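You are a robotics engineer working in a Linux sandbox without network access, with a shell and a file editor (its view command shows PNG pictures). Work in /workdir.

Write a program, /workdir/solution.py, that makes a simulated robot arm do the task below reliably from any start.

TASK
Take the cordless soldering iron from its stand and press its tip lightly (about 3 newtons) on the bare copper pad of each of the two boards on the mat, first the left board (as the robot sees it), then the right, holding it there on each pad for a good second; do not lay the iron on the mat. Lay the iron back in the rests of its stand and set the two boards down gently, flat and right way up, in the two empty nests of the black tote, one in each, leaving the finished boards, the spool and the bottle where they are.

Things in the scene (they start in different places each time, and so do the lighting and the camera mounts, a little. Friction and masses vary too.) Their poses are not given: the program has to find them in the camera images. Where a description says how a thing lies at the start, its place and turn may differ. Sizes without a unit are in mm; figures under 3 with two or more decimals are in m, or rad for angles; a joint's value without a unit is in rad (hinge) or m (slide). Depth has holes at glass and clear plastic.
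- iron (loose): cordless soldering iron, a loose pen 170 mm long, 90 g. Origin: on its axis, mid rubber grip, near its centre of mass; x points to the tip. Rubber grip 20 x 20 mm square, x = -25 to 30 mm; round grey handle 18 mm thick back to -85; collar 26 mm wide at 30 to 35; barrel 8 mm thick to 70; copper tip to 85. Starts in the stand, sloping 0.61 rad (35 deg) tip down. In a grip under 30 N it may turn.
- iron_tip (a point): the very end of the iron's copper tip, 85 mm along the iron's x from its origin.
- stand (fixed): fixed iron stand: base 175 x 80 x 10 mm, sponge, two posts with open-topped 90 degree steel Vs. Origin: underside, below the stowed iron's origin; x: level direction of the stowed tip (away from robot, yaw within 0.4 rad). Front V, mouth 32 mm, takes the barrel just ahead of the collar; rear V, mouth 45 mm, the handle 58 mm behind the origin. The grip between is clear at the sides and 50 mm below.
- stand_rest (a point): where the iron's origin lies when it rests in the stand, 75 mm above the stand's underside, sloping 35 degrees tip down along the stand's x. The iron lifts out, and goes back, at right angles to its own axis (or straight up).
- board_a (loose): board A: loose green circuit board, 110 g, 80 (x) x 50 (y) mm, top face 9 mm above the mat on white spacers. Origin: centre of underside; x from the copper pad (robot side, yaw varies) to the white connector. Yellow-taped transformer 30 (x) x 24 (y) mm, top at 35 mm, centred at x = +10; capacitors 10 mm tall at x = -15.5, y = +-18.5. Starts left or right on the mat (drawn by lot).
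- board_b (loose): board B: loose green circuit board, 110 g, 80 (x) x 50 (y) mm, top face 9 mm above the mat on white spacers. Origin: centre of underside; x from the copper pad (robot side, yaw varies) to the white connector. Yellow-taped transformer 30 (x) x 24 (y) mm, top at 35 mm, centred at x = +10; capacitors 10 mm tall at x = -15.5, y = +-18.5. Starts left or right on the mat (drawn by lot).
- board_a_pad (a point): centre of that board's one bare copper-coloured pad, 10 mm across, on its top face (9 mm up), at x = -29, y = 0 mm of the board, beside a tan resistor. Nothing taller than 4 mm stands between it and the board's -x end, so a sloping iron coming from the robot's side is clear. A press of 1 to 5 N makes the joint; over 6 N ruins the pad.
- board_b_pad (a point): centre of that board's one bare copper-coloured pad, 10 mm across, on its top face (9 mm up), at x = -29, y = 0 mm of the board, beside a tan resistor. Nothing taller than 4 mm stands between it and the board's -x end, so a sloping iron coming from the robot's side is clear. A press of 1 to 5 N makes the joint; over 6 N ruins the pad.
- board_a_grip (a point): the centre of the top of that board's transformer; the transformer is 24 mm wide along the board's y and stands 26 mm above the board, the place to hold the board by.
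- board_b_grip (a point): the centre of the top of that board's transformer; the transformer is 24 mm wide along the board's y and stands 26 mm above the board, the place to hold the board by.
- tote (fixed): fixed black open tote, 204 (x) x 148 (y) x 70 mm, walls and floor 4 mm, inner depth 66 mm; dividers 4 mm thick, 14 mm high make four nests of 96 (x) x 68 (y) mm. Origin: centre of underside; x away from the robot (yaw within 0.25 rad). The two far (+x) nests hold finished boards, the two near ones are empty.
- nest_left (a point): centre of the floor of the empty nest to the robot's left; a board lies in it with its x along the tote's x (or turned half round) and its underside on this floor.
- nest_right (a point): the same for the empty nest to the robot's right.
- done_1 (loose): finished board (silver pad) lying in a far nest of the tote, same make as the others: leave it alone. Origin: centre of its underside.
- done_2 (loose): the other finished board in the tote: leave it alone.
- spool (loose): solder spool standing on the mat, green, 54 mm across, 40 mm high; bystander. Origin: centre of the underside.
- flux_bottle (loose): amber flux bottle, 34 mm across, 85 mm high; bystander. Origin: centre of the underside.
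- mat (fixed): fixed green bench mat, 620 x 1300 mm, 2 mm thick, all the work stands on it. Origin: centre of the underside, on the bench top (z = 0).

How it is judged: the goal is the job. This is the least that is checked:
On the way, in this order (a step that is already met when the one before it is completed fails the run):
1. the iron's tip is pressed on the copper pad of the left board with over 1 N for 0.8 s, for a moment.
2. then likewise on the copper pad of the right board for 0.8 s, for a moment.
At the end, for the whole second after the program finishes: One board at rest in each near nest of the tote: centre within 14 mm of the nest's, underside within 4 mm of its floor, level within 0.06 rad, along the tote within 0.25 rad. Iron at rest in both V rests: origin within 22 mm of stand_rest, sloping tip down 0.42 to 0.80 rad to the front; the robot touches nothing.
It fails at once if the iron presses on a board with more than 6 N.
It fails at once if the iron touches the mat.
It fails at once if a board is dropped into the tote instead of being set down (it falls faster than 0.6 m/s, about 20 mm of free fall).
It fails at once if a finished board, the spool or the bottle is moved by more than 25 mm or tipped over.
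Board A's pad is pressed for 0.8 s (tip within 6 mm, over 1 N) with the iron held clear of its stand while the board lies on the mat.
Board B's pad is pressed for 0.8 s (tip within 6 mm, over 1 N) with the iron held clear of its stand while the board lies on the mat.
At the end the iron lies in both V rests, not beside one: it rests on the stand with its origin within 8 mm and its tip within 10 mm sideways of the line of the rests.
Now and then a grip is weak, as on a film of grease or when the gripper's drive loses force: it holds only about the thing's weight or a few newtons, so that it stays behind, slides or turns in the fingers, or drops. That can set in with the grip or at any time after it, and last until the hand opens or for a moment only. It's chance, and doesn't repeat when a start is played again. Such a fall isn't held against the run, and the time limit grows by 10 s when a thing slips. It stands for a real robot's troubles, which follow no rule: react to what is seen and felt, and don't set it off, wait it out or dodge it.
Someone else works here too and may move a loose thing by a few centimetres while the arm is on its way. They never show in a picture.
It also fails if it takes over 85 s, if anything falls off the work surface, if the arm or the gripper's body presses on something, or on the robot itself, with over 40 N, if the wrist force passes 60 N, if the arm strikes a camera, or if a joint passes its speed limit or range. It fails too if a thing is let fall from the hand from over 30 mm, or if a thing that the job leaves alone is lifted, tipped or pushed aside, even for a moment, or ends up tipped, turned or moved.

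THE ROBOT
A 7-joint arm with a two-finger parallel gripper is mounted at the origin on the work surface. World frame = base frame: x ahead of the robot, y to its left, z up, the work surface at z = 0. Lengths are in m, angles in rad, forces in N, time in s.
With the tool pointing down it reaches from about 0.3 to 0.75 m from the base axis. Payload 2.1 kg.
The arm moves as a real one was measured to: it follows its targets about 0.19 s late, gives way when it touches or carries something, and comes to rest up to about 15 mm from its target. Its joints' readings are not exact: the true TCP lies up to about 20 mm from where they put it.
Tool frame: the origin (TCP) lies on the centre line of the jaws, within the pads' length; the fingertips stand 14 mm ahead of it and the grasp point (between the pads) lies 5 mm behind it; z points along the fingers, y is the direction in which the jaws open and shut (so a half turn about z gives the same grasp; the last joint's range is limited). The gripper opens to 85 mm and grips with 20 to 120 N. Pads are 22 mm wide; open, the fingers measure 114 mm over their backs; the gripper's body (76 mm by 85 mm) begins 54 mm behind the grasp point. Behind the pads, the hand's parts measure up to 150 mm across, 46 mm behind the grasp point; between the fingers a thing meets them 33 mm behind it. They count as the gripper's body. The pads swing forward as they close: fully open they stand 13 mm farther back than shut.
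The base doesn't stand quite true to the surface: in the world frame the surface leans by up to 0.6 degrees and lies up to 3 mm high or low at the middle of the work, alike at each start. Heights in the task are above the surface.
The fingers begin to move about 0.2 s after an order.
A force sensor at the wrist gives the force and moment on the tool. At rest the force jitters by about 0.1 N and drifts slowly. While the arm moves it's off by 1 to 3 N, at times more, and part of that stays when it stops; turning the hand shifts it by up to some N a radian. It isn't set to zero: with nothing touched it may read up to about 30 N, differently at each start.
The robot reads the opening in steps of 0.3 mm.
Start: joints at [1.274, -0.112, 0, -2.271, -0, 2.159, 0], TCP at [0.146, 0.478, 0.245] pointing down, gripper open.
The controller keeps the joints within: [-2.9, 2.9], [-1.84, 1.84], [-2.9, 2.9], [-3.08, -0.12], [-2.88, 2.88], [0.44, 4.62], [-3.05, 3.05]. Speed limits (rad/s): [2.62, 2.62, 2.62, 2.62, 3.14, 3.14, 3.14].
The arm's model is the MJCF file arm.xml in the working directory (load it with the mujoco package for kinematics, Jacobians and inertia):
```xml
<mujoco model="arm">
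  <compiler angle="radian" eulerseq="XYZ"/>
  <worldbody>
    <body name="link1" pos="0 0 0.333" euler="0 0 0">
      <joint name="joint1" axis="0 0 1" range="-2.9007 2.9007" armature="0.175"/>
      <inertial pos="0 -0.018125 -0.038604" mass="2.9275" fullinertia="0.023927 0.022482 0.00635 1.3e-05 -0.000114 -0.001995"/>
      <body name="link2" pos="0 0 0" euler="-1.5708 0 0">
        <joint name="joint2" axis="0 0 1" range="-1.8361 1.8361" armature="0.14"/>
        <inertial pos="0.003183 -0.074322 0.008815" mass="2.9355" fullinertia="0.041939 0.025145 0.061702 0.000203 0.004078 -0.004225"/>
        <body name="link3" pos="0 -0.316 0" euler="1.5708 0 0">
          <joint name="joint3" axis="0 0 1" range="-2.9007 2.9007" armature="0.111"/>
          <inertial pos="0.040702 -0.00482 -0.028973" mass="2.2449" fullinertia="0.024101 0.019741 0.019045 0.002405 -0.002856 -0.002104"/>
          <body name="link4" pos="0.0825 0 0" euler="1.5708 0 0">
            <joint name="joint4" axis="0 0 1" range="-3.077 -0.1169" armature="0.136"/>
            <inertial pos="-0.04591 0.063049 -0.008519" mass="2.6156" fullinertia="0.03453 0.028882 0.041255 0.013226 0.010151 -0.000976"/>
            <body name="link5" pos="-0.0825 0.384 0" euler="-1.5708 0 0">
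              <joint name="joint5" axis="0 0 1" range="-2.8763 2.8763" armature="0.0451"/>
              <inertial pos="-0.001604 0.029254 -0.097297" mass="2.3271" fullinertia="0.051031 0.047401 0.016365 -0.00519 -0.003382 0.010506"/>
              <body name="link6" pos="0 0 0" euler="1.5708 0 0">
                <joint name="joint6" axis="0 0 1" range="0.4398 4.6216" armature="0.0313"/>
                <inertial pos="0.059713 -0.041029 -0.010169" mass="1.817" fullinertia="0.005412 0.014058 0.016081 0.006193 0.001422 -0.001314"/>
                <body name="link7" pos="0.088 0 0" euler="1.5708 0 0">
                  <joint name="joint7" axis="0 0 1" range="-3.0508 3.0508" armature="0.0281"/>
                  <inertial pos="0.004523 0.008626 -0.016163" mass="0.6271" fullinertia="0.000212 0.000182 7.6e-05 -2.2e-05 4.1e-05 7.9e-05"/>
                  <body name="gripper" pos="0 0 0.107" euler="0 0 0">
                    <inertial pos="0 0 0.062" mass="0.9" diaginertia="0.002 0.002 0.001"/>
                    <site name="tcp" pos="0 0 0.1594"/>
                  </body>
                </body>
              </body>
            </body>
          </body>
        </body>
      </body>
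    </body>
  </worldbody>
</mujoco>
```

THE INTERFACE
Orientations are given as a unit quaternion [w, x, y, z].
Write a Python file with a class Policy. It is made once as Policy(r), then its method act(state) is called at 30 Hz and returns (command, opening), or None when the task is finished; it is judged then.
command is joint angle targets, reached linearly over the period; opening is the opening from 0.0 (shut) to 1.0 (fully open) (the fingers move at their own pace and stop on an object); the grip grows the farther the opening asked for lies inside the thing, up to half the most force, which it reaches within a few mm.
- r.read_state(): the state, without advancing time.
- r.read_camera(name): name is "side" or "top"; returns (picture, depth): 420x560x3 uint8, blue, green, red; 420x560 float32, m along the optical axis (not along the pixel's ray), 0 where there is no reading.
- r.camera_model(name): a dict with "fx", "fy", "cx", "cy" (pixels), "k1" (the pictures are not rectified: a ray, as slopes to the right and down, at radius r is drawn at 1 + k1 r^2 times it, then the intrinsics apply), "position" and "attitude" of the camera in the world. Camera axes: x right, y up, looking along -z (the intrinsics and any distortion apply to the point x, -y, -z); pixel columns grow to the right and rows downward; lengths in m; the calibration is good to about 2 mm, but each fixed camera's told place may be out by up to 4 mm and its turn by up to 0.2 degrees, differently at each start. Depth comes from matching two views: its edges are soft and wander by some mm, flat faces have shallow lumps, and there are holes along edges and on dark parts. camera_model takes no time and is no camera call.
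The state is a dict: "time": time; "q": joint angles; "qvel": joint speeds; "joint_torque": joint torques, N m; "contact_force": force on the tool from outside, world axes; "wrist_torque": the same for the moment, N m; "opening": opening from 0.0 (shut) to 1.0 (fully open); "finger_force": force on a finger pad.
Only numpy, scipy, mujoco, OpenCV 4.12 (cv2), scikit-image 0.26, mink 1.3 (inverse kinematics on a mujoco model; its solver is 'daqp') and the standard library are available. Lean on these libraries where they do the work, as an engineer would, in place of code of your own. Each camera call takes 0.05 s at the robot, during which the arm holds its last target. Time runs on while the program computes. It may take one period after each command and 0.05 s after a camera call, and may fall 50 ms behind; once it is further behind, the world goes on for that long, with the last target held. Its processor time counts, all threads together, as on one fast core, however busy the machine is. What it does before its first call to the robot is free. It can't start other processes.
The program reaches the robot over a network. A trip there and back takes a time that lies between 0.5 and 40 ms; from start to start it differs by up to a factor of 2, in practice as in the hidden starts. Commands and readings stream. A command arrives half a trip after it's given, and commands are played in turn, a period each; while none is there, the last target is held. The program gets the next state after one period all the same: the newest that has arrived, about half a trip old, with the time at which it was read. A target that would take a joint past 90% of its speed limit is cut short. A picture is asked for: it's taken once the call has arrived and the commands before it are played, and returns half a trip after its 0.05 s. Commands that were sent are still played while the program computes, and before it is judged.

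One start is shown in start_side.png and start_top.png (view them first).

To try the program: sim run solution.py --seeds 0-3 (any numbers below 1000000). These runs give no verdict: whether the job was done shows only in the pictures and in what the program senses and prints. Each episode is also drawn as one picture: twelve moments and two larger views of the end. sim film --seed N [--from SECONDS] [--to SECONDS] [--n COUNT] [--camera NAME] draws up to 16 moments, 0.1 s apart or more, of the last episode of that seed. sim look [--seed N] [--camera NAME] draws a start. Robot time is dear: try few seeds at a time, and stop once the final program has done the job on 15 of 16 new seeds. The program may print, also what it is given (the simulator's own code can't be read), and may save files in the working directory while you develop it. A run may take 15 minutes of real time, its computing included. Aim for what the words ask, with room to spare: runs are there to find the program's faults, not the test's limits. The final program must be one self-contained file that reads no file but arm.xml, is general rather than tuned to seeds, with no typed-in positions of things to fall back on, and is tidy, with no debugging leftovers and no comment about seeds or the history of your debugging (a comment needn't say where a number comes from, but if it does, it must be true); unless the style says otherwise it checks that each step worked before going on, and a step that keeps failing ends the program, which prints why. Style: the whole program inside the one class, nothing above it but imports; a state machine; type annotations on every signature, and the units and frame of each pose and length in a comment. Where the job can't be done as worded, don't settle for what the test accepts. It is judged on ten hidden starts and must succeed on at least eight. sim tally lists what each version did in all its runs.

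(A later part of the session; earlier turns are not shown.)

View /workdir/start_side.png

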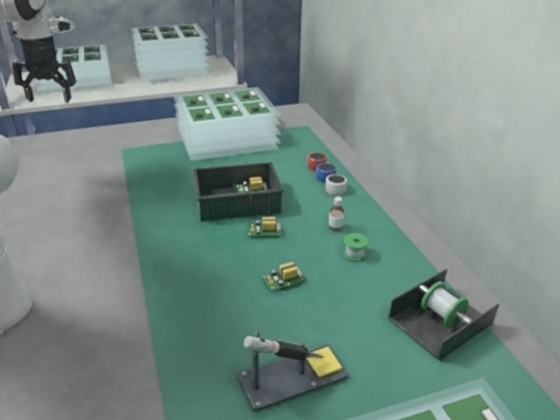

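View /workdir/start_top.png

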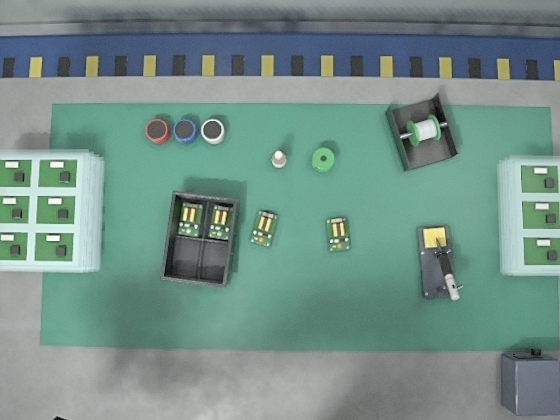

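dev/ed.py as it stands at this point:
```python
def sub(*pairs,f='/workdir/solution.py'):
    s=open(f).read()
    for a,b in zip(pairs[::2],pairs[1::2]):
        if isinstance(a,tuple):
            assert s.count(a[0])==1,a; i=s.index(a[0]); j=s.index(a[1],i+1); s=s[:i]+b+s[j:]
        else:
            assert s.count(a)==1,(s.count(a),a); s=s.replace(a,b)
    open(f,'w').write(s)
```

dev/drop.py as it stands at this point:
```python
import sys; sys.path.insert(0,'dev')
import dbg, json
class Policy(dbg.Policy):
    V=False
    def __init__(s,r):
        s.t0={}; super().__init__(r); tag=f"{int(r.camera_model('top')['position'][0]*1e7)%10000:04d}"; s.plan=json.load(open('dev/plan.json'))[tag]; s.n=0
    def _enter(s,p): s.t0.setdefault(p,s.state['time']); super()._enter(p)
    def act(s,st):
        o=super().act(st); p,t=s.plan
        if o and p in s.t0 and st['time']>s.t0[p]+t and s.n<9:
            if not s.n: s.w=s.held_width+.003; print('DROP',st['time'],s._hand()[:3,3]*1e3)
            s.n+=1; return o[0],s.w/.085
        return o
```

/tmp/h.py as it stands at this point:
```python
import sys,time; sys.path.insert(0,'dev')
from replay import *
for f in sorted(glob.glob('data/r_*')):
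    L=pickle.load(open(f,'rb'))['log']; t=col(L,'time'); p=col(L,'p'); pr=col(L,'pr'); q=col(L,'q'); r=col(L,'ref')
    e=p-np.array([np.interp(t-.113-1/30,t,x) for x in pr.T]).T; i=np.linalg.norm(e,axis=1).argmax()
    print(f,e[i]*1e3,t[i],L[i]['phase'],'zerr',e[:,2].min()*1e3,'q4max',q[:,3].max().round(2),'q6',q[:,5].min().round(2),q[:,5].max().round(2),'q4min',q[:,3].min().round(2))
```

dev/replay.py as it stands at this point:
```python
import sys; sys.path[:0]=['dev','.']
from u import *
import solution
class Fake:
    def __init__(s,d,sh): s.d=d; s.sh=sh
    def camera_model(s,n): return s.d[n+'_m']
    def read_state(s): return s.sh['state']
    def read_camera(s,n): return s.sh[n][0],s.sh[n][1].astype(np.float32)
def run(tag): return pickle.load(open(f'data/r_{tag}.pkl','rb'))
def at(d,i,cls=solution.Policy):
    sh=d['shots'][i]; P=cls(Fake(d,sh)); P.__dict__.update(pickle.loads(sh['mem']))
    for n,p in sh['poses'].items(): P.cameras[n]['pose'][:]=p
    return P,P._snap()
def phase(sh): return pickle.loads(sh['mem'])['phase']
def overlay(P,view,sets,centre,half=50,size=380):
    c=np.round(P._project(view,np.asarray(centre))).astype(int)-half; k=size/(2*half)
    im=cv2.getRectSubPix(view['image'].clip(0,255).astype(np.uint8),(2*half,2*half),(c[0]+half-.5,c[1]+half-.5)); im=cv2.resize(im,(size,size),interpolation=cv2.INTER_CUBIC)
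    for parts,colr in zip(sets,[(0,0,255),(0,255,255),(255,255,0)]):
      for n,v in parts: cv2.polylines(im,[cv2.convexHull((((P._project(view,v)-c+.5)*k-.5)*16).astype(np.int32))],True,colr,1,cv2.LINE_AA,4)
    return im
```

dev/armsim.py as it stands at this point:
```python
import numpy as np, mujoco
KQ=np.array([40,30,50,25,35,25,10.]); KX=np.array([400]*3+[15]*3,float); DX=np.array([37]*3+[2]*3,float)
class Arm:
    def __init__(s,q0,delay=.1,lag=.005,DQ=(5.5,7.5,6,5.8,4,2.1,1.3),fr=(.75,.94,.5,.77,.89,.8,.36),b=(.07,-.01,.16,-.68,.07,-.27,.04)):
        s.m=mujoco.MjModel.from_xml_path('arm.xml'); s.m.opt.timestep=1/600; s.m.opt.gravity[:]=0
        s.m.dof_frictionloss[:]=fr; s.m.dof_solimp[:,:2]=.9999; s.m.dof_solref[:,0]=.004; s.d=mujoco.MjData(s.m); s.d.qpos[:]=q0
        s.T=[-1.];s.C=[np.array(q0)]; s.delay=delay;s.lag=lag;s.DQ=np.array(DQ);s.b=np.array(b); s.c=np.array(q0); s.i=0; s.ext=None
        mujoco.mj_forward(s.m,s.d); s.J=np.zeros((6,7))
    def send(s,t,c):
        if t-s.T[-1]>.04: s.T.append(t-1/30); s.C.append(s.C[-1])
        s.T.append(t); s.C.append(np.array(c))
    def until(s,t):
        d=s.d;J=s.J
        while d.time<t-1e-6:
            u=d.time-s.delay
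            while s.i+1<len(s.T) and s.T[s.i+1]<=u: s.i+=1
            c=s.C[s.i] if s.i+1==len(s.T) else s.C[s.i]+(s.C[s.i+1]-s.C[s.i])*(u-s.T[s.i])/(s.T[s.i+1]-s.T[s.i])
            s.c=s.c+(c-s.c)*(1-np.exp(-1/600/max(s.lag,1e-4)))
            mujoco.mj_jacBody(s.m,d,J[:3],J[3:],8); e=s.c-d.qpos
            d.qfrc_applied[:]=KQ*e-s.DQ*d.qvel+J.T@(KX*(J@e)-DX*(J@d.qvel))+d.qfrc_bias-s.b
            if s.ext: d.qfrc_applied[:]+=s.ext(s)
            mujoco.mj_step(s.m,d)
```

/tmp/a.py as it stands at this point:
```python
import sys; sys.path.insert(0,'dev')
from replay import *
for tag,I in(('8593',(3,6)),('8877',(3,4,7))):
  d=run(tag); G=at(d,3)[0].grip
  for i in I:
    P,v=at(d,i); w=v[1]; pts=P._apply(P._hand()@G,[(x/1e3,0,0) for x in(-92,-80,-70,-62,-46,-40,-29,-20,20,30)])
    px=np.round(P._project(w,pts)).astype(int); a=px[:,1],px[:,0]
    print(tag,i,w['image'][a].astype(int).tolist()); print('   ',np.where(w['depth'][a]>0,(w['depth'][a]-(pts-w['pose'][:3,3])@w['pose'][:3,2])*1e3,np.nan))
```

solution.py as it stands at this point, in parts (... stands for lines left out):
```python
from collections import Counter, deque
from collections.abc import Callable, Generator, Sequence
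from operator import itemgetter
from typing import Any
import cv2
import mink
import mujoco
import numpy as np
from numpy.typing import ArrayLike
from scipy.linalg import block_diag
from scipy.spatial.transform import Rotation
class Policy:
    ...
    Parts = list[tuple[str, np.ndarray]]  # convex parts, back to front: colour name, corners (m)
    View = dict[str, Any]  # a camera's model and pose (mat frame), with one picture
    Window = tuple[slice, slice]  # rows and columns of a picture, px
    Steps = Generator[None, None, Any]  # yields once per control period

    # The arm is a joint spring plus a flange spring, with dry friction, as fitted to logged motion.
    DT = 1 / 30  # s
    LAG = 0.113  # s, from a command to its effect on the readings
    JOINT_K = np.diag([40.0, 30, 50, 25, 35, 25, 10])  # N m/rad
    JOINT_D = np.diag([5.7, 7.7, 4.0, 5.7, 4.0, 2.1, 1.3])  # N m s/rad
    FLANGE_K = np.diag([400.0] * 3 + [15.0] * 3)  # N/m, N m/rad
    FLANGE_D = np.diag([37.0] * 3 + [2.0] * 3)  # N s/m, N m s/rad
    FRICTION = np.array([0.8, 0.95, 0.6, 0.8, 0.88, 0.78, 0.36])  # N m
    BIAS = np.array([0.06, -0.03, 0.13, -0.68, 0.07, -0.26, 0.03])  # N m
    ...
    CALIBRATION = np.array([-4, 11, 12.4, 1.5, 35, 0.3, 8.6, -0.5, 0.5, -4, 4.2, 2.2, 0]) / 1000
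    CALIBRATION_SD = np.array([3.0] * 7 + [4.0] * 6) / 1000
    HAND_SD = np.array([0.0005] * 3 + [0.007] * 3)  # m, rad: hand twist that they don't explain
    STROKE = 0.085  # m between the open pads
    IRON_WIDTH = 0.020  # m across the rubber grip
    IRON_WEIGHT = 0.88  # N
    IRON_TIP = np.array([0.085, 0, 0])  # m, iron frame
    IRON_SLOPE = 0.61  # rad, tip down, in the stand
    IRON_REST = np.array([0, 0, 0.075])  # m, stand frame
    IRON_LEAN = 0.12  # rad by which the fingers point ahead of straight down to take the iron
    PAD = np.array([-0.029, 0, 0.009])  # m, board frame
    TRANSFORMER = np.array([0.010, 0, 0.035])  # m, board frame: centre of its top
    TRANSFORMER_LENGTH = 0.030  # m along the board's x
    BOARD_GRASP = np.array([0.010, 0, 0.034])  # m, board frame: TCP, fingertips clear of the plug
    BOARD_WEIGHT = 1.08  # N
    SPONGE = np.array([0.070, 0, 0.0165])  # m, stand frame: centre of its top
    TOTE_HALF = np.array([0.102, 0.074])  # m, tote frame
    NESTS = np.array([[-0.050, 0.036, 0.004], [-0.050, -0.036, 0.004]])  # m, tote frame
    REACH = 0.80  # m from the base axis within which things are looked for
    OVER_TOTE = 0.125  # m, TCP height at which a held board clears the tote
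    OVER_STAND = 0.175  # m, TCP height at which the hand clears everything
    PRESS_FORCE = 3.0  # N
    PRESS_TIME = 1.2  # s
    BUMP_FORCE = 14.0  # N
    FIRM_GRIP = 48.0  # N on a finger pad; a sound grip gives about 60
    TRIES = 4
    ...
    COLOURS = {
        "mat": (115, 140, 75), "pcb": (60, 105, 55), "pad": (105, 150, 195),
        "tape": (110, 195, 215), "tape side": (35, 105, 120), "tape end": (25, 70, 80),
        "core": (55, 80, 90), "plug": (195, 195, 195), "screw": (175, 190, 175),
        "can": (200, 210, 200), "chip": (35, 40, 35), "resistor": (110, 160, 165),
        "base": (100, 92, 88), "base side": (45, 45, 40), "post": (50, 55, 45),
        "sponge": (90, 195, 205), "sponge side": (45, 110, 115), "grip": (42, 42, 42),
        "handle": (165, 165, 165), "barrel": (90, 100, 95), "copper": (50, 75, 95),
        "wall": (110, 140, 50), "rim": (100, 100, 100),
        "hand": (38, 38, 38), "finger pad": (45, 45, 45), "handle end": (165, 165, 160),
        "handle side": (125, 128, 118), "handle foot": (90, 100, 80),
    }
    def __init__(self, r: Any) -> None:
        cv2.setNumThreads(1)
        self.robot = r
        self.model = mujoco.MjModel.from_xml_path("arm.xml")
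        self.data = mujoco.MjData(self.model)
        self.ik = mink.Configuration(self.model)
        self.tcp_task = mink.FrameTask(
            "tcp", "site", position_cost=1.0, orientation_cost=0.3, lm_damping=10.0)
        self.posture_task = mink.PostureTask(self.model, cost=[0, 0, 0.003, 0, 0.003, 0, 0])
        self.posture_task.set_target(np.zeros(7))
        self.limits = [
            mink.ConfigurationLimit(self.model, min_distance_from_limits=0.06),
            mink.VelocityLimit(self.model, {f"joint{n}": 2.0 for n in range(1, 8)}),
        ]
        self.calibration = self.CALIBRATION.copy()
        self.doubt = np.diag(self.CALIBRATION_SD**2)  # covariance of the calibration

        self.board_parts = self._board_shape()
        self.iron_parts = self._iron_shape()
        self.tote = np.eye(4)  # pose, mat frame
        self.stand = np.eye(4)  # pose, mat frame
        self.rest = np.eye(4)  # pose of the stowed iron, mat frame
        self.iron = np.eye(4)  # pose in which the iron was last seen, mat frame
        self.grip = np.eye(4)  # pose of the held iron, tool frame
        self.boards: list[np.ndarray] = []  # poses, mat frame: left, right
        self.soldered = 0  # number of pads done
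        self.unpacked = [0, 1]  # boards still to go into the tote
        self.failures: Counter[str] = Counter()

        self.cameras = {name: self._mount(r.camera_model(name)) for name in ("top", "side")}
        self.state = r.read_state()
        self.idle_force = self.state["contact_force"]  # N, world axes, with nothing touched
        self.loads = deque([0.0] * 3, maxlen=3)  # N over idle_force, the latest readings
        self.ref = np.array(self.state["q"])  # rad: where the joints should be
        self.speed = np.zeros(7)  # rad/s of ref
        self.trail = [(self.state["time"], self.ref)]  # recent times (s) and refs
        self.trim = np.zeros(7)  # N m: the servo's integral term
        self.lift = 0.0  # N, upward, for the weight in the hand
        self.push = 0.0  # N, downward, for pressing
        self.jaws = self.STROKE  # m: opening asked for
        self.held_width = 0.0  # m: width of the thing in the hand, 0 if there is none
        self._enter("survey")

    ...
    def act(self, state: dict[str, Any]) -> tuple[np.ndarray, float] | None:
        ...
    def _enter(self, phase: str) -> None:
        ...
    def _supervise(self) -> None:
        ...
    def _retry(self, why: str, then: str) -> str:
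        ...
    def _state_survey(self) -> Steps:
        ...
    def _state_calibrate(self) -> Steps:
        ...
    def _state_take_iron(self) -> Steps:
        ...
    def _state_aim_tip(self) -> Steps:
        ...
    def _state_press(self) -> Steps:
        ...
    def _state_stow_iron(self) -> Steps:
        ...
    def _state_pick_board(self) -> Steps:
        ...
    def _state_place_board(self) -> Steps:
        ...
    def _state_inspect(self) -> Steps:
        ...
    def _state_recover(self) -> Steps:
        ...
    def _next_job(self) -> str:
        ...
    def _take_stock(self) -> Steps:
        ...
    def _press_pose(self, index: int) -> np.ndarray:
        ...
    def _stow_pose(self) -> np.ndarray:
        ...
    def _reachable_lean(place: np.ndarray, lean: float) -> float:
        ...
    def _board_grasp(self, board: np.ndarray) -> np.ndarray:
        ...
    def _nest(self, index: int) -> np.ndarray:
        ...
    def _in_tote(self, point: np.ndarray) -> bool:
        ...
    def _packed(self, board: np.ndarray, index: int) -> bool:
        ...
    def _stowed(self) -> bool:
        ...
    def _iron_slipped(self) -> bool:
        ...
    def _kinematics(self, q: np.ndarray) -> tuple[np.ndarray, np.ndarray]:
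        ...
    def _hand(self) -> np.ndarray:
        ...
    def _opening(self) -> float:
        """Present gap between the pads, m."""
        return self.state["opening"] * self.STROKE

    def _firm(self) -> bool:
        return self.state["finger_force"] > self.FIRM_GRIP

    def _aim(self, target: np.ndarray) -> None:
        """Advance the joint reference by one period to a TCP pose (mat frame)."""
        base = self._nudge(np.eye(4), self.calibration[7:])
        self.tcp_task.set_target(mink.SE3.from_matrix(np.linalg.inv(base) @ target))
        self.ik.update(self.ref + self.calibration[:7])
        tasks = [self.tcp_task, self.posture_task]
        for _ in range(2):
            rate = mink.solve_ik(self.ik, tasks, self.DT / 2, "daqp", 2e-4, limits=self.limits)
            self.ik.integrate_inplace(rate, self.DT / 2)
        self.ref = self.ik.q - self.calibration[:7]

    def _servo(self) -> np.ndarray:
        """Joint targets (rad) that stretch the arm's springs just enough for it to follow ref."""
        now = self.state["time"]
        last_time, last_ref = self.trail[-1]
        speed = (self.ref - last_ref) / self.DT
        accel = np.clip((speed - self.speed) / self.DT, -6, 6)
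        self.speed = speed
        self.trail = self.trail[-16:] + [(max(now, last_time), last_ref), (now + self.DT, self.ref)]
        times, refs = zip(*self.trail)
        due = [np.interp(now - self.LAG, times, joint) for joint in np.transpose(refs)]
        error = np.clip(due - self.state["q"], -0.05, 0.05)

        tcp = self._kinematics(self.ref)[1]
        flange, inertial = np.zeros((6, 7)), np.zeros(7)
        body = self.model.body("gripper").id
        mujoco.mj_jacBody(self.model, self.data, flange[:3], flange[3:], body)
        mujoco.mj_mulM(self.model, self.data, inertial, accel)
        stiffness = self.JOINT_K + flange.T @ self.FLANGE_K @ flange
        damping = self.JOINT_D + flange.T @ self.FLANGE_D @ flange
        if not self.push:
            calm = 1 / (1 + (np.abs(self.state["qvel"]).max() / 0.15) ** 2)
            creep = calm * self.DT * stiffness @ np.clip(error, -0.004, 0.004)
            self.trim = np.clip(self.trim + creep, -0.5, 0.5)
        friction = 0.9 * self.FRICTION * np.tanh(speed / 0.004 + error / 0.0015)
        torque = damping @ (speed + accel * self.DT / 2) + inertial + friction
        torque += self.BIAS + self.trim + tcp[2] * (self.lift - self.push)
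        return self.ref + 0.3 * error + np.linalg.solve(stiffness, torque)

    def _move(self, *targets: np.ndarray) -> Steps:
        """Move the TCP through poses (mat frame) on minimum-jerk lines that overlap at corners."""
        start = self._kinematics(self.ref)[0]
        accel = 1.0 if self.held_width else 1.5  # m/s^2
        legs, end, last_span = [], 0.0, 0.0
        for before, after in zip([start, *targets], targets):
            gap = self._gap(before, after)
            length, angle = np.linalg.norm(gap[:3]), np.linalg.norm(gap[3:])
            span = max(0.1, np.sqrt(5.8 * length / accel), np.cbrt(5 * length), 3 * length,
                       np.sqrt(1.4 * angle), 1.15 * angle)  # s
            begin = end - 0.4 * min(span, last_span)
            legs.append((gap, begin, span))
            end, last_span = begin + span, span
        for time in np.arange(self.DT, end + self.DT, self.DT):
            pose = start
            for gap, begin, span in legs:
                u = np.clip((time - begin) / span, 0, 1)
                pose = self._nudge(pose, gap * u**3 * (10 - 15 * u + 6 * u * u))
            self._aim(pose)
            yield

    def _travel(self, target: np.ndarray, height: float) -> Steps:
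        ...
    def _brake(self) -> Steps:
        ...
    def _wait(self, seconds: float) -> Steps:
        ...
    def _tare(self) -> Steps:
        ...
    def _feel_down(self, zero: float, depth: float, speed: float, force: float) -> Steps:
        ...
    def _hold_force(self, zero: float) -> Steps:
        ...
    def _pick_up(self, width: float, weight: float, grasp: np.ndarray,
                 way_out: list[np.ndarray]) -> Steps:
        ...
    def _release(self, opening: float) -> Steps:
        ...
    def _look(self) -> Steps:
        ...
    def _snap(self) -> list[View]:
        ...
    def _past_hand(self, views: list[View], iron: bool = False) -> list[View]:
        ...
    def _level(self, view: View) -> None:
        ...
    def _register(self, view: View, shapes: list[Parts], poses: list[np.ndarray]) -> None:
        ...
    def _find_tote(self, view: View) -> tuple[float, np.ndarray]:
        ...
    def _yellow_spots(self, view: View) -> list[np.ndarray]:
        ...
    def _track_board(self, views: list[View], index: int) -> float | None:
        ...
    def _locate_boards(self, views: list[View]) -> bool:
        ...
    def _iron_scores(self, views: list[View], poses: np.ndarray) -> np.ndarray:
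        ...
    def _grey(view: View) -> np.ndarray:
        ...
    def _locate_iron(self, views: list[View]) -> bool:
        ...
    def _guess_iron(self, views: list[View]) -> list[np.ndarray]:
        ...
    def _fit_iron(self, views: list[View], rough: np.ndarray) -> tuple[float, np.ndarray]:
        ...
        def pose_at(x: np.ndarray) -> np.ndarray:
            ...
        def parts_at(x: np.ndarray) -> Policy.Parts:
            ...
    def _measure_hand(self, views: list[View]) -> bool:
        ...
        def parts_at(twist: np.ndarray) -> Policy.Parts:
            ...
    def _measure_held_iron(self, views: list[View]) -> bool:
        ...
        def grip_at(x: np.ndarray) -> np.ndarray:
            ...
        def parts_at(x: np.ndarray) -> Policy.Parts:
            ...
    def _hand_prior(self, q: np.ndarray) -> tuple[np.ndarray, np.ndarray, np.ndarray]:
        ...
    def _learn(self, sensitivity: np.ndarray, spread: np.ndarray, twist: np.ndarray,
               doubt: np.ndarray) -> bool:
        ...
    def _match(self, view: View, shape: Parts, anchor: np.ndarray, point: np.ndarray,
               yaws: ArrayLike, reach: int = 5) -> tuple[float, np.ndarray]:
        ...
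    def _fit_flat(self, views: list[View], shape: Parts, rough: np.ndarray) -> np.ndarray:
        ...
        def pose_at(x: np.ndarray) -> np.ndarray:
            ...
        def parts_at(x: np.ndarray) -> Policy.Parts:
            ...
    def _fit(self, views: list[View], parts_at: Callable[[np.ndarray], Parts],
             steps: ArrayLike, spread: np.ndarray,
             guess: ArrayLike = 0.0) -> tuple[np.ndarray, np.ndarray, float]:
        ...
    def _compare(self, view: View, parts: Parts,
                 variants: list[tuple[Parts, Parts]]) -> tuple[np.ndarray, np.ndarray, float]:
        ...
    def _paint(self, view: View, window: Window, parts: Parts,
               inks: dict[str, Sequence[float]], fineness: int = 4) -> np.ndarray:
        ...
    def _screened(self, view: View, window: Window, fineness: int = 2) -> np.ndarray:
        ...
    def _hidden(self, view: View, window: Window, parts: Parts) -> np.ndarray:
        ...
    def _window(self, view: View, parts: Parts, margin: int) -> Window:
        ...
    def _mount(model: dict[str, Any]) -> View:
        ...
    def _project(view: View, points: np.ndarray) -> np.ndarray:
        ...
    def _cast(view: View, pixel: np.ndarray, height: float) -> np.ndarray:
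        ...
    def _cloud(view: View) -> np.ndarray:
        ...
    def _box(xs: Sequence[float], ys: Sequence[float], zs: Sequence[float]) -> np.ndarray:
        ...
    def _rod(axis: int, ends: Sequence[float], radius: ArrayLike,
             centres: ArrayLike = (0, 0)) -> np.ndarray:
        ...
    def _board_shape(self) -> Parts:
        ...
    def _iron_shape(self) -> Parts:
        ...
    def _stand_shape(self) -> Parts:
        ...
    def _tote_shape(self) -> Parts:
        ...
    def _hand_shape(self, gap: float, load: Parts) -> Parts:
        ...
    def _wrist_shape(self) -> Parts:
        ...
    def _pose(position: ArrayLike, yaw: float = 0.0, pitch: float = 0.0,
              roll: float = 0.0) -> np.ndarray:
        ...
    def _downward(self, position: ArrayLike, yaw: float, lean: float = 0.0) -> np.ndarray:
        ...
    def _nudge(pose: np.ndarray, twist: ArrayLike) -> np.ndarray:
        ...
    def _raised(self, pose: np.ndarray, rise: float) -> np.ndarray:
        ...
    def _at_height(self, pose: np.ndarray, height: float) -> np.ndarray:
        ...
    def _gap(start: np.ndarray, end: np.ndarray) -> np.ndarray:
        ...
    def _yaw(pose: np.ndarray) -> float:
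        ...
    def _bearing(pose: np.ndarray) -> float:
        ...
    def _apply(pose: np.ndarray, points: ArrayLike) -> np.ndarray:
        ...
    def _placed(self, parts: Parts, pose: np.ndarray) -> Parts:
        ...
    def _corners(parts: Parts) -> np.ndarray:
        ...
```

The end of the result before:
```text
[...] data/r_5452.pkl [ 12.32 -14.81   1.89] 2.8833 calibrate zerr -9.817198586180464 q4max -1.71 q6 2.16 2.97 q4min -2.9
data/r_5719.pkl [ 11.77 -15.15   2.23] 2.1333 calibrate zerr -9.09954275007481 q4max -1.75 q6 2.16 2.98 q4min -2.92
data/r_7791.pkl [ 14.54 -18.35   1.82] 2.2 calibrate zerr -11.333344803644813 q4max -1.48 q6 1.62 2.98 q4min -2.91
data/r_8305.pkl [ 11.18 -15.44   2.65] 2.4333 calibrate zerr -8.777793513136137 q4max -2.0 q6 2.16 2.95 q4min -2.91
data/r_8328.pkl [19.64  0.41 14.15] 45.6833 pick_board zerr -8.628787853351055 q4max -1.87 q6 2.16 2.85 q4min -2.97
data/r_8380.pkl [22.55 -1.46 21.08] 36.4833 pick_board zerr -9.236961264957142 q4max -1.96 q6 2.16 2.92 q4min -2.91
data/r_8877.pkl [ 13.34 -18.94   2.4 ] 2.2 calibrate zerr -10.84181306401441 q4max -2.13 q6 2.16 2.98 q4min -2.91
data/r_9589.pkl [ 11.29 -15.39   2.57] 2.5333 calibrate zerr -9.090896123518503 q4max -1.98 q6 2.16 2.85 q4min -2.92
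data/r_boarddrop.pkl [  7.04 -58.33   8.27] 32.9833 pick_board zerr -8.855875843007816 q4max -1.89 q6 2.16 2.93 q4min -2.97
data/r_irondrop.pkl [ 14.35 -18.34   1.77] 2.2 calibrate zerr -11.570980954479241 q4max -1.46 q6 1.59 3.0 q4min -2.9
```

```bash
cd /workdir; python - <<'E'
import sys; sys.path.insert(0,'dev')
from ed import sub
sub(("    def _aim(self","    def _servo"),'''    def _solve(self, q: np.ndarray, target: np.ndarray, rounds: int, step: float) -> np.ndarray:
        """Joints (rad) that near a TCP pose (mat frame) from q in rounds of a time step (s)."""
        base = self._nudge(np.eye(4), self.calibration[7:])
        self.tcp_task.set_target(mink.SE3.from_matrix(np.linalg.inv(base) @ target))
        self.ik.update(q + self.calibration[:7])
        tasks = [self.tcp_task, self.posture_task]
        for _ in range(rounds):
            rate = mink.solve_ik(self.ik, tasks, step, "daqp", 2e-4, limits=self.limits)
            self.ik.integrate_inplace(rate, step)
        return self.ik.q - self.calibration[:7]

    def _aim(self, target: np.ndarray) -> None:
        """Advance the joint reference by one period to a TCP pose (mat frame)."""
        self.ref = self._solve(self.ref, target, 2, self.DT / 2)

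''',
("        legs, end, last_span = ","            begin = end"),'''        legs, end, last_span, q = [], 0.0, 0.0, self.ref
        for before, after in zip([start, *targets], targets):
            gap = self._gap(before, after)
            last_q, q = q, self._solve(q, after, 12, 0.25)
            length, swing = np.linalg.norm(gap[:3]), np.abs(q - last_q).max()  # m, rad
            span = max(0.1, 3 * length, np.sqrt(5.8 * length / accel), np.cbrt(5 * length),
                       1.3 * swing, np.sqrt(2 * swing))  # s: bounds speed, acceleration and jerk
''')
E
echo '{"5719":["aim_tip",0.6],"8877":["place_board",0.1],"8380":["aim_tip",0.9],"5452":["place_board",0.45]}' > dev/plan.json; sim run dev/drop.py --seeds 1-4; python /tmp/h.py | egrep '5719|8877|8380|5452'
```

```text
seed 1: ran (63.7 s, 2.83 s of it while the program computed)
  peaks (forces smoothed over 0.04 s; joint_speed as a share of its limit): {'wrist_N': 5.48, 'joint_speed': 0.68}
  printed:
      MISS [-1.1 -0.4 -0.5] ok=True max 3.1 last-s mean 2.8 t>1N 1.7
      MISS [-0.1 -0.2 -0.9] ok=True max 3.0 last-s mean 2.8 t>1N 1.6
      iron vs rest True [-1.4 -0.8  0.9 -0.1 18.8  8.6]
    DROP 35.7917 [554.3  43.5 121.7]
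    36.4 s, place_board (2 soldered, 0 packed): the load slipped out of the hand; retrying
      iron vs rest True [-0.6 -0.4 -0.3 -0.  14.6  0.7]
      boards True [0.8, 0.79, 0.36] [ 110.2 -297.9   -4.  -354.7] [  91.2 -394.5   -4.  -405.4]
      iron vs rest True [-0.7 -0.4 -0.2 -0.  13.9  0.5]
      boards True [0.64, 0.57] [ 0.7 -0.2 -0.  -5.5] [ 1.5 -1.7 -0.  -1. ]
    both pads pressed, the iron stowed, both boards packed
    survey@0.1 calibrate@0.4 take_iron@4.1 aim_tip@8.7 press@10.9 aim_tip@16.6 press@18.7 stow_iron@24.4 pick_board@31.0 place_board@35.7 recover@36.4 pick_board@39.5 place_board@44.7 pick_board@49.8 place_board@54.5 inspect@59.7 done@62.0
    tag 8877
seed 2: stopped at 18.73 s: the arm or the gripper's body pressed on something with over 40 N (gripper body on stand_c5) (18.73 s, 1.41 s of it while the program computed)
  peaks (forces smoothed over 0.04 s; joint_speed as a share of its limit): {'wrist_N': 32.83, 'joint_speed': 0.6}; upsets: ['board_a was moved 19 mm at 6.1 s']
  printed:
    DROP 8.9167 [ 544.7 -177.8  175. ]
    9.6 s, aim_tip (0 soldered, 0 packed): the load slipped out of the hand; retrying
      iron vs rest True [ -46.8  243.9 -112.5  -42.8 -736.9   95.1]
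      boards True [0.78, 0.78] [ 138.1 -204.7   -4.     7.2] [ 211.2 -278.1   -4.   282. ]
seed 3: ran (73.5 s, 3.11 s of it while the program computed)
  peaks (forces smoothed over 0.04 s; joint_speed as a share of its limit): {'wrist_N': 6.83, 'joint_speed': 0.77}; upsets: ['board_a was moved 25 mm at 2.4 s']
  printed:
    DROP 9.35 [498.8 -83.  176.7]
    10.0 s, aim_tip (0 soldered, 0 packed): the load slipped out of the hand; retrying
      iron vs rest True [  45.5  273.9  -48.5 -155.4 -604.7  501.2]
      boards True [0.76, 0.79] [  64.5 -165.8   -4.   347.7] [   8.  -237.6   -4.  -271.5]
      iron vs rest True [-0.5  0.1 -0.4 -0.   9.1  0.4]
      MISS [ 0.4 -0.4  2.1] ok=True max 3.1 last-s mean 2.8 t>1N 1.6
      MISS [-1.8 -0.5 -0.6] ok=True max 3.0 last-s mean 2.8 t>1N 1.6
      iron vs rest True [-2.3 -1.1  0.2 -0.1 15.4  9.2]
      iron vs rest True [-1.8 -0.4 -0.1  0.   6.6 -5.3]
      boards True [0.7, 0.69] [  0.2  -1.6  -0.  -19.4] [ 1.  -1.4 -0.  -3. ]
    both pads pressed, the iron stowed, both boards packed
    survey@0.0 calibrate@0.3 take_iron@3.9 aim_tip@8.4 recover@10.0 take_iron@12.8 stow_iron@18.3 take_iron@24.5 aim_tip@28.6 press@30.9 aim_tip@36.3 press@38.5 stow_iron@43.9 pick_board@50.6 place_board@55.4 pick_board@60.2 place_board@64.6 inspect@69.5 done@71.7
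    tag 8380
seed 4: ran (44.68 s, 2.5 s of it while the program computed)
  peaks (forces smoothed over 0.04 s; joint_speed as a share of its limit): {'wrist_N': 4.98, 'joint_speed': 0.71}
  printed:
      MISS [-0.2  0.3  0.1] ok=True max 3.1 last-s mean 2.9 t>1N 1.7
      MISS [-0.1 -0.  -0.4] ok=True max 3.1 last-s mean 2.9 t>1N 1.7
      iron vs rest True [-1.1 -1.3  1.1 -0.1 13.4 18.5]
    DROP 35.75 [539.8  45.6 124.4]
    36.4 s, place_board (2 soldered, 0 packed): the load slipped out of the hand; retrying
      iron vs rest True [ 0.5  0.1  0.1 -0.1 11.3  8.9]
      boards False [0.79] [ -24.4 -228.6   -4.   -32.2] [ 122.1 -198.    -4.   343.8]
    39.7 s, recover (2 soldered, 0 packed): a board is not to be found lying right way up; retrying
      iron vs rest True [ 0.5  0.1  0.1 -0.1 11.6  9.1]
      boards False [0.79] [ -24.4 -228.6   -4.   -32.2] [ 122.1 -198.    -4.   343.8]
    40.9 s, recover (2 soldered, 0 packed): a board is not to be found lying right way up; retrying
      iron vs rest True [ 0.6  0.1  0.1 -0.1 11.4  9.6]
      boards False [0.79] [ -24.4 -228.6   -4.   -32.2] [ 122.1 -198.    -4.   343.8]
    42.0 s, recover (2 soldered, 0 packed): a board is not to be found lying right way up; retrying
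      iron vs rest True [ 0.6  0.1  0.1 -0.1 11.8  9.6]
      boards False [0.79] [ -24.4 -228.6   -4.   -32.2] [ 122.1 -198.    -4.   343.8]
    43.1 s, recover (2 soldered, 0 packed): a board is not to be found lying right way up; giving up
    survey@0.0 calibrate@0.4 take_iron@3.9 aim_tip@8.4 press@10.7 aim_tip@16.2 press@18.6 stow_iron@24.3 pick_board@30.6 place_board@35.3 recover@36.4 recover@39.7 recover@40.9 recover@42.0 failed@43.1
    tag 5452
seed 1 drawn, picture: /workdir/pics/film_40_1.png
seed 2 drawn, picture: /workdir/pics/film_40_2.png
seed 3 drawn, picture: /workdir/pics/film_40_3.png
seed 4 drawn, picture: /workdir/pics/film_40_4.png
4 run
data/r_5452.pkl [-0.07 26.18  6.28] 32.05 pick_board zerr -9.19120204571218 q4max -1.92 q6 2.16 2.97 q4min -2.9
data/r_5719.pkl [ 11.77 -15.15   2.23] 2.1333 calibrate zerr -9.09954275007481 q4max -1.75 q6 2.16 2.98 q4min -2.92
data/r_8380.pkl [-22.94   1.76 -29.35] 19.4417 stow_iron zerr -29.351277381671704 q4max -1.31 q6 1.61 2.94 q4min -2.9
data/r_8877.pkl [ 8.43 24.28  2.87] 32.7333 pick_board zerr -10.666737771837271 q4max -2.11 q6 2.16 2.98 q4min -2.91
```

```bash
cd /workdir; cat > /tmp/g.py <<'E'
import sys,time; sys.path.insert(0,'dev')
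from replay import *
from armsim import Arm
d=run('8380'); P,_=at(d,2); o=[]
for a,b in((18.0,20.6),(1,3.7)):
  L=[l for l in d['log'] if a<l['time']<b]; t=col(L,'time'); q=col(L,'q'); r=col(L,'ref'); P.trail=[(t[0],r[0])]; P.speed=(r[1]-r[0])*30; C=[]
  for l in L: P.state=l; P.ref=l['ref']; C.append(P._servo())
  C=np.array(C); e=q-np.array([np.interp(t-.113-1/30,t,x) for x in r.T]).T; C[:3]=C[3]
  A=Arm(q[0],.104,.009,[5.7,7.7,2,5.7,4,2.1,1.3]); S=[]
  for i in range(len(t)): A.until(t[i]-t[0]); S.append(A.d.qpos-q[i]); A.send(t[i]-t[0],C[i])
  o.append(plot(t,[('refvel',np.gradient(r,axis=0)*30),('cmdvel',np.gradient(C,axis=0)*30),('qvel',col(L,'qvel')),('e',e),('sim-real',np.array(S)),('dt',np.gradient(t))],W=750))
cv2.imwrite('pics/a.png',np.hstack(o))
E
python /tmp/g.py
```

View /workdir/pics/a.png

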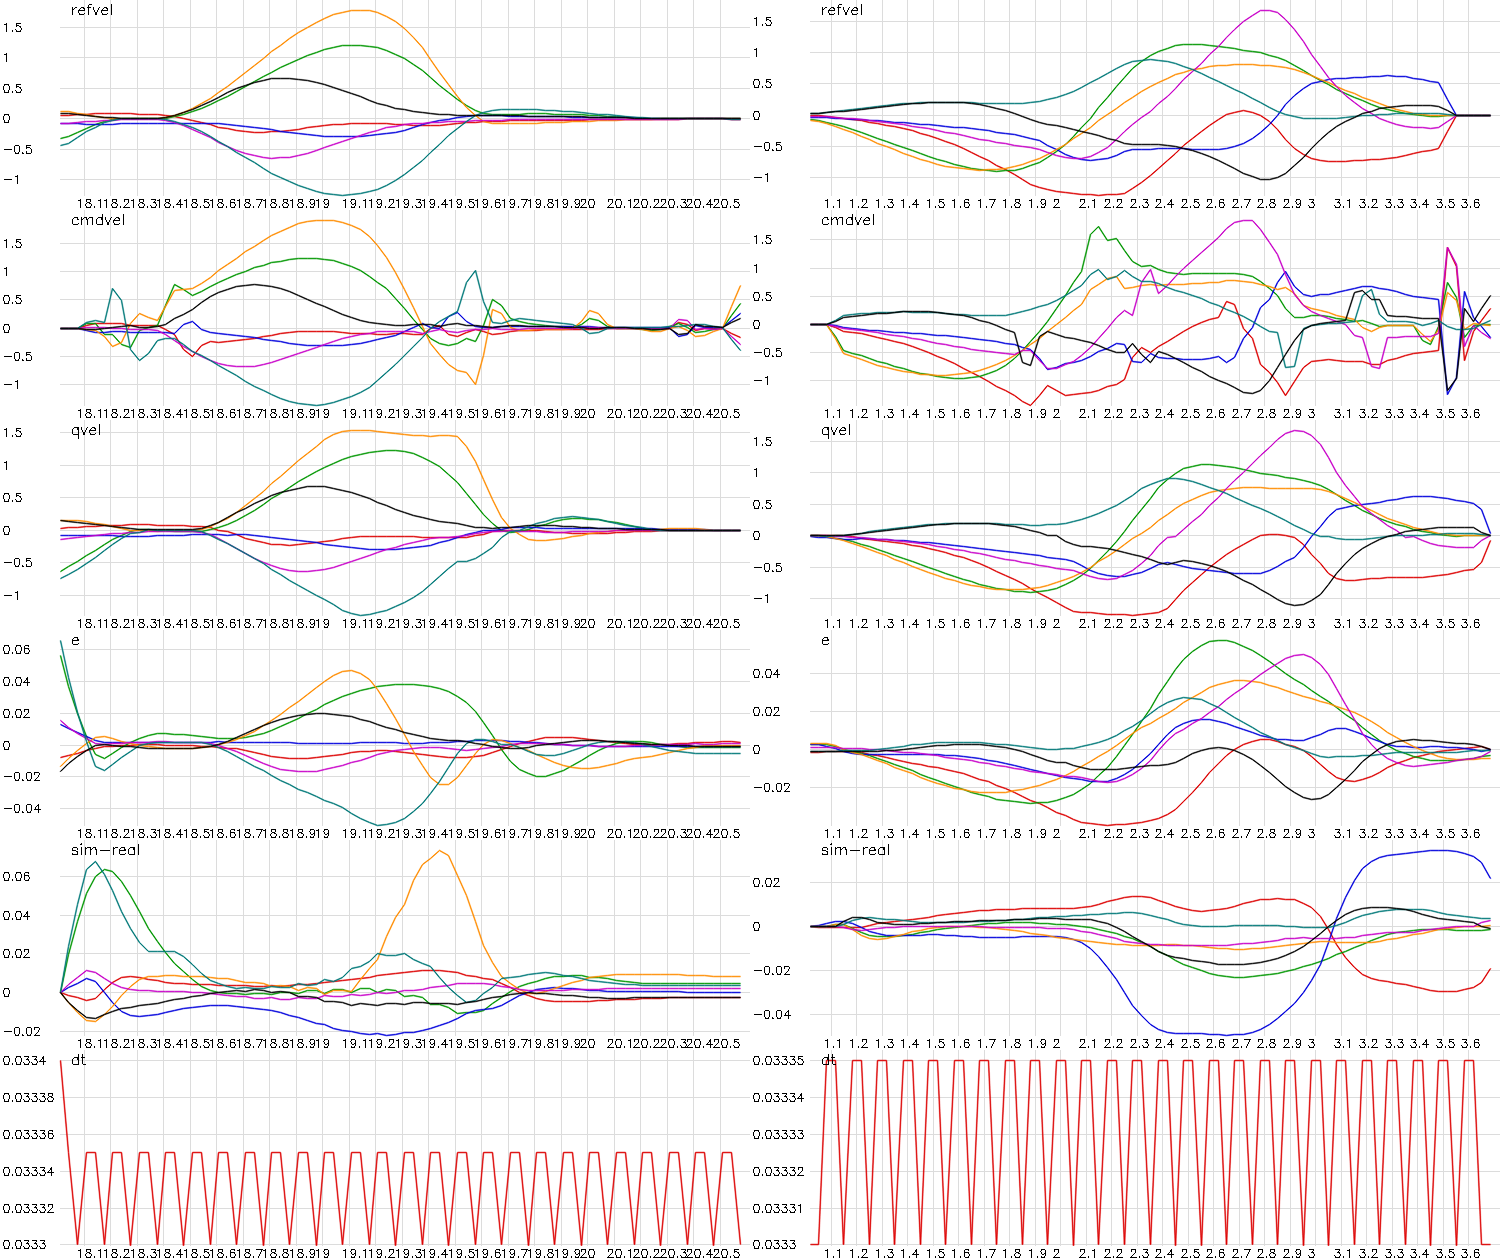

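```bash
cd /workdir; python - <<'E'
import sys; sys.path.insert(0,'dev')
from ed import sub
sub("LAG = 0.113  # s, from a command to its effect on the readings","LAG = 0.085  # s, from the end of a command's period to its effect on the readings\n    JOINT_SPEED = np.array([1.4] * 4 + [1.7] * 3)  # rad/s that the arm still follows well",
'''{f"joint{n}": 2.0 for n in range(1, 8)}''','''{
                f"joint{n}": speed for n, speed in enumerate(self.JOINT_SPEED, start=1)}''',
'''            length, swing = np.linalg.norm(gap[:3]), np.abs(q - last_q).max()  # m, rad
''','''            length = np.linalg.norm(gap[:3])  # m
            swing = (abs(q - last_q) / self.JOINT_SPEED).max()  # s at full joint speed
''',
"1.3 * swing, np.sqrt(2 * swing))","2.4 * swing, np.sqrt(3 * swing))",
'''        for _ in range(rounds):
''','''        for _ in range(rounds):
            distance = np.linalg.norm(self.tcp_task.compute_error(self.ik))
            self.posture_task.gain = min(1.0, 100 * distance)  # the elbow rests when the hand does
''')
E
cat > dev/track.py <<'E'
import sys,time,os; sys.path.insert(0,'dev')
from replay import *
for f in sorted(glob.glob('data/r_*'),key=os.path.getmtime)[-int(sys.argv[1]):]:
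    L=pickle.load(open(f,'rb'))['log']; t=col(L,'time'); p=col(L,'p'); pr=col(L,'pr'); q=col(L,'q'); v=abs(col(L,'qvel'))
    e=p-np.array([np.interp(t-.118,t,x) for x in pr.T]).T; i=np.linalg.norm(e,axis=1).argmax(); k=v.max(1).argmax()
    print(f[7:11],e[i]*1e3,round(t[i],1),L[i]['phase'],'zerr',(e[:,2].min()*1e3).round(1),'q4',q[:,3].min().round(2),q[:,3].max().round(2),'q6',q[:,5].max().round(2),'q35',abs(q[:,[2,4]]).max(0),v.max(0),round(t[k],1),L[k]['phase'])
E
sim run dev/drop.py --seeds 2,3; python dev/track.py 4
```

View /workdir/pics/film_40_4.png

```text
seed 2: ran (72.61 s, 3.28 s of it while the program computed)
  peaks (forces smoothed over 0.04 s; joint_speed as a share of its limit): {'wrist_N': 6.09, 'joint_speed': 0.69}; upsets: ['board_a was moved 19 mm at 5.8 s']
  printed:
    DROP 8.6333 [ 544.1 -176.8  174.7]
    9.3 s, aim_tip (0 soldered, 0 packed): the load slipped out of the hand; retrying
      iron vs rest True [   0.8  167.   -81.5  -81.2 -649.3  279.2]
      boards True [0.76, 0.79] [ 138.1 -204.7   -4.     6.9] [ 211.2 -278.2   -4.   285.7]
      iron vs rest True [ 2.7  2.6 -1.6 -0.  12.6  6.2]
      MISS [-1.3 -0.3  3.4] ok=True max 3.2 last-s mean 3.0 t>1N 1.6
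      MISS [-0.6 -0.1  2.4] ok=True max 3.1 last-s mean 2.9 t>1N 1.6
      iron vs rest True [-0.  -0.7  0.8  0.   7.2 -4.4]
    61.3 s, pick_board: the grip feels weak; gripping anew
      iron vs rest True [-0.4 -0.7  0.6  0.   3.3 -8.2]
      boards True [0.61, 0.67] [  0.1  -0.8  -0.  -20.9] [ 0.8 -0.5 -0.  -6.3]
    both pads pressed, the iron stowed, both boards packed
    survey@0.0 calibrate@0.3 take_iron@3.8 aim_tip@8.0 recover@9.3 take_iron@11.8 stow_iron@17.3 take_iron@23.6 aim_tip@27.4 press@29.7 aim_tip@34.8 press@37.0 stow_iron@42.3 pick_board@48.1 place_board@52.8 pick_board@57.6 place_board@63.7 inspect@68.8 done@70.9
    tag 5719
seed 3: ran (73.63 s, 3.31 s of it while the program computed)
  peaks (forces smoothed over 0.04 s; joint_speed as a share of its limit): {'wrist_N': 5.91, 'joint_speed': 0.7}; upsets: ['board_a was moved 25 mm at 2.4 s']
  printed:
    DROP 9.0167 [496.1 -82.4 175.4]
    9.7 s, aim_tip (0 soldered, 0 packed): the load slipped out of the hand; retrying
      iron vs rest True [  38.5  297.4  -55.8  124.5 -566.1 -371.4]
      boards True [0.76, 0.81] [  64.5 -165.8   -4.   344.5] [   7.2 -236.5   -4.  -290.4]
      iron vs rest True [ 0.   0.6 -0.6 -0.  15.3  4.9]
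      MISS [ 0.1 -0.1  1.6] ok=True max 3.1 last-s mean 2.9 t>1N 1.5
      MISS [-1.4 -0.4 -0.2] ok=True max 3.0 last-s mean 2.8 t>1N 1.7
      iron vs rest True [-2.3 -1.1  0.3 -0.2 21.2 14.7]
      iron vs rest True [-1.7 -0.3 -0.2  0.   7.9 -5.1]
      boards True [0.69, 0.68] [  0.8  -0.7  -0.  -19.9] [ 1.4 -1.  -0.  -2.3]
    both pads pressed, the iron stowed, both boards packed
    survey@0.0 calibrate@0.3 take_iron@3.9 aim_tip@8.1 recover@9.7 take_iron@12.4 stow_iron@17.6 take_iron@24.5 aim_tip@28.5 press@30.8 aim_tip@36.2 press@38.3 stow_iron@43.8 pick_board@50.6 place_board@55.4 pick_board@60.2 place_board@64.5 inspect@69.5 done@71.8
    tag 8380
seed 2 drawn, picture: /workdir/pics/film_42_2.png
seed 3 drawn, picture: /workdir/pics/film_42_3.png
2 run
5452 [24.81  3.92 20.14] 38.4 recover zerr -5.8 q4 -2.9 -1.92 q6 2.97 q35 [0.92 0.46] [1.85 1.44 1.44 1.43 1.52 0.87 2.12] 31.1 pick_board
8877 [ 8.43 24.28  5.55] 32.7 pick_board zerr -4.3 q4 -2.91 -2.11 q6 2.98 q35 [0.65 0.71] [1.71 1.26 1.39 1.47 2.11 1.79 2.12] 31.5 pick_board
8380 [ 7.65 27.03  6.33] 52.2 pick_board zerr -5.8 q4 -2.91 -1.26 q6 2.96 q35 [1.23 0.61] [1.82 1.14 1.67 1.51 1.9  1.37 1.87] 3.4 calibrate
5719 [ 23.12 -11.07  29.71] 24.2 take_iron zerr -19.9 q4 -2.92 -1.09 q6 2.97 q35 [1.16 0.62] [1.76 1.21 1.59 1.54 1.81 1.85 1.88] 48.6 pick_board
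```

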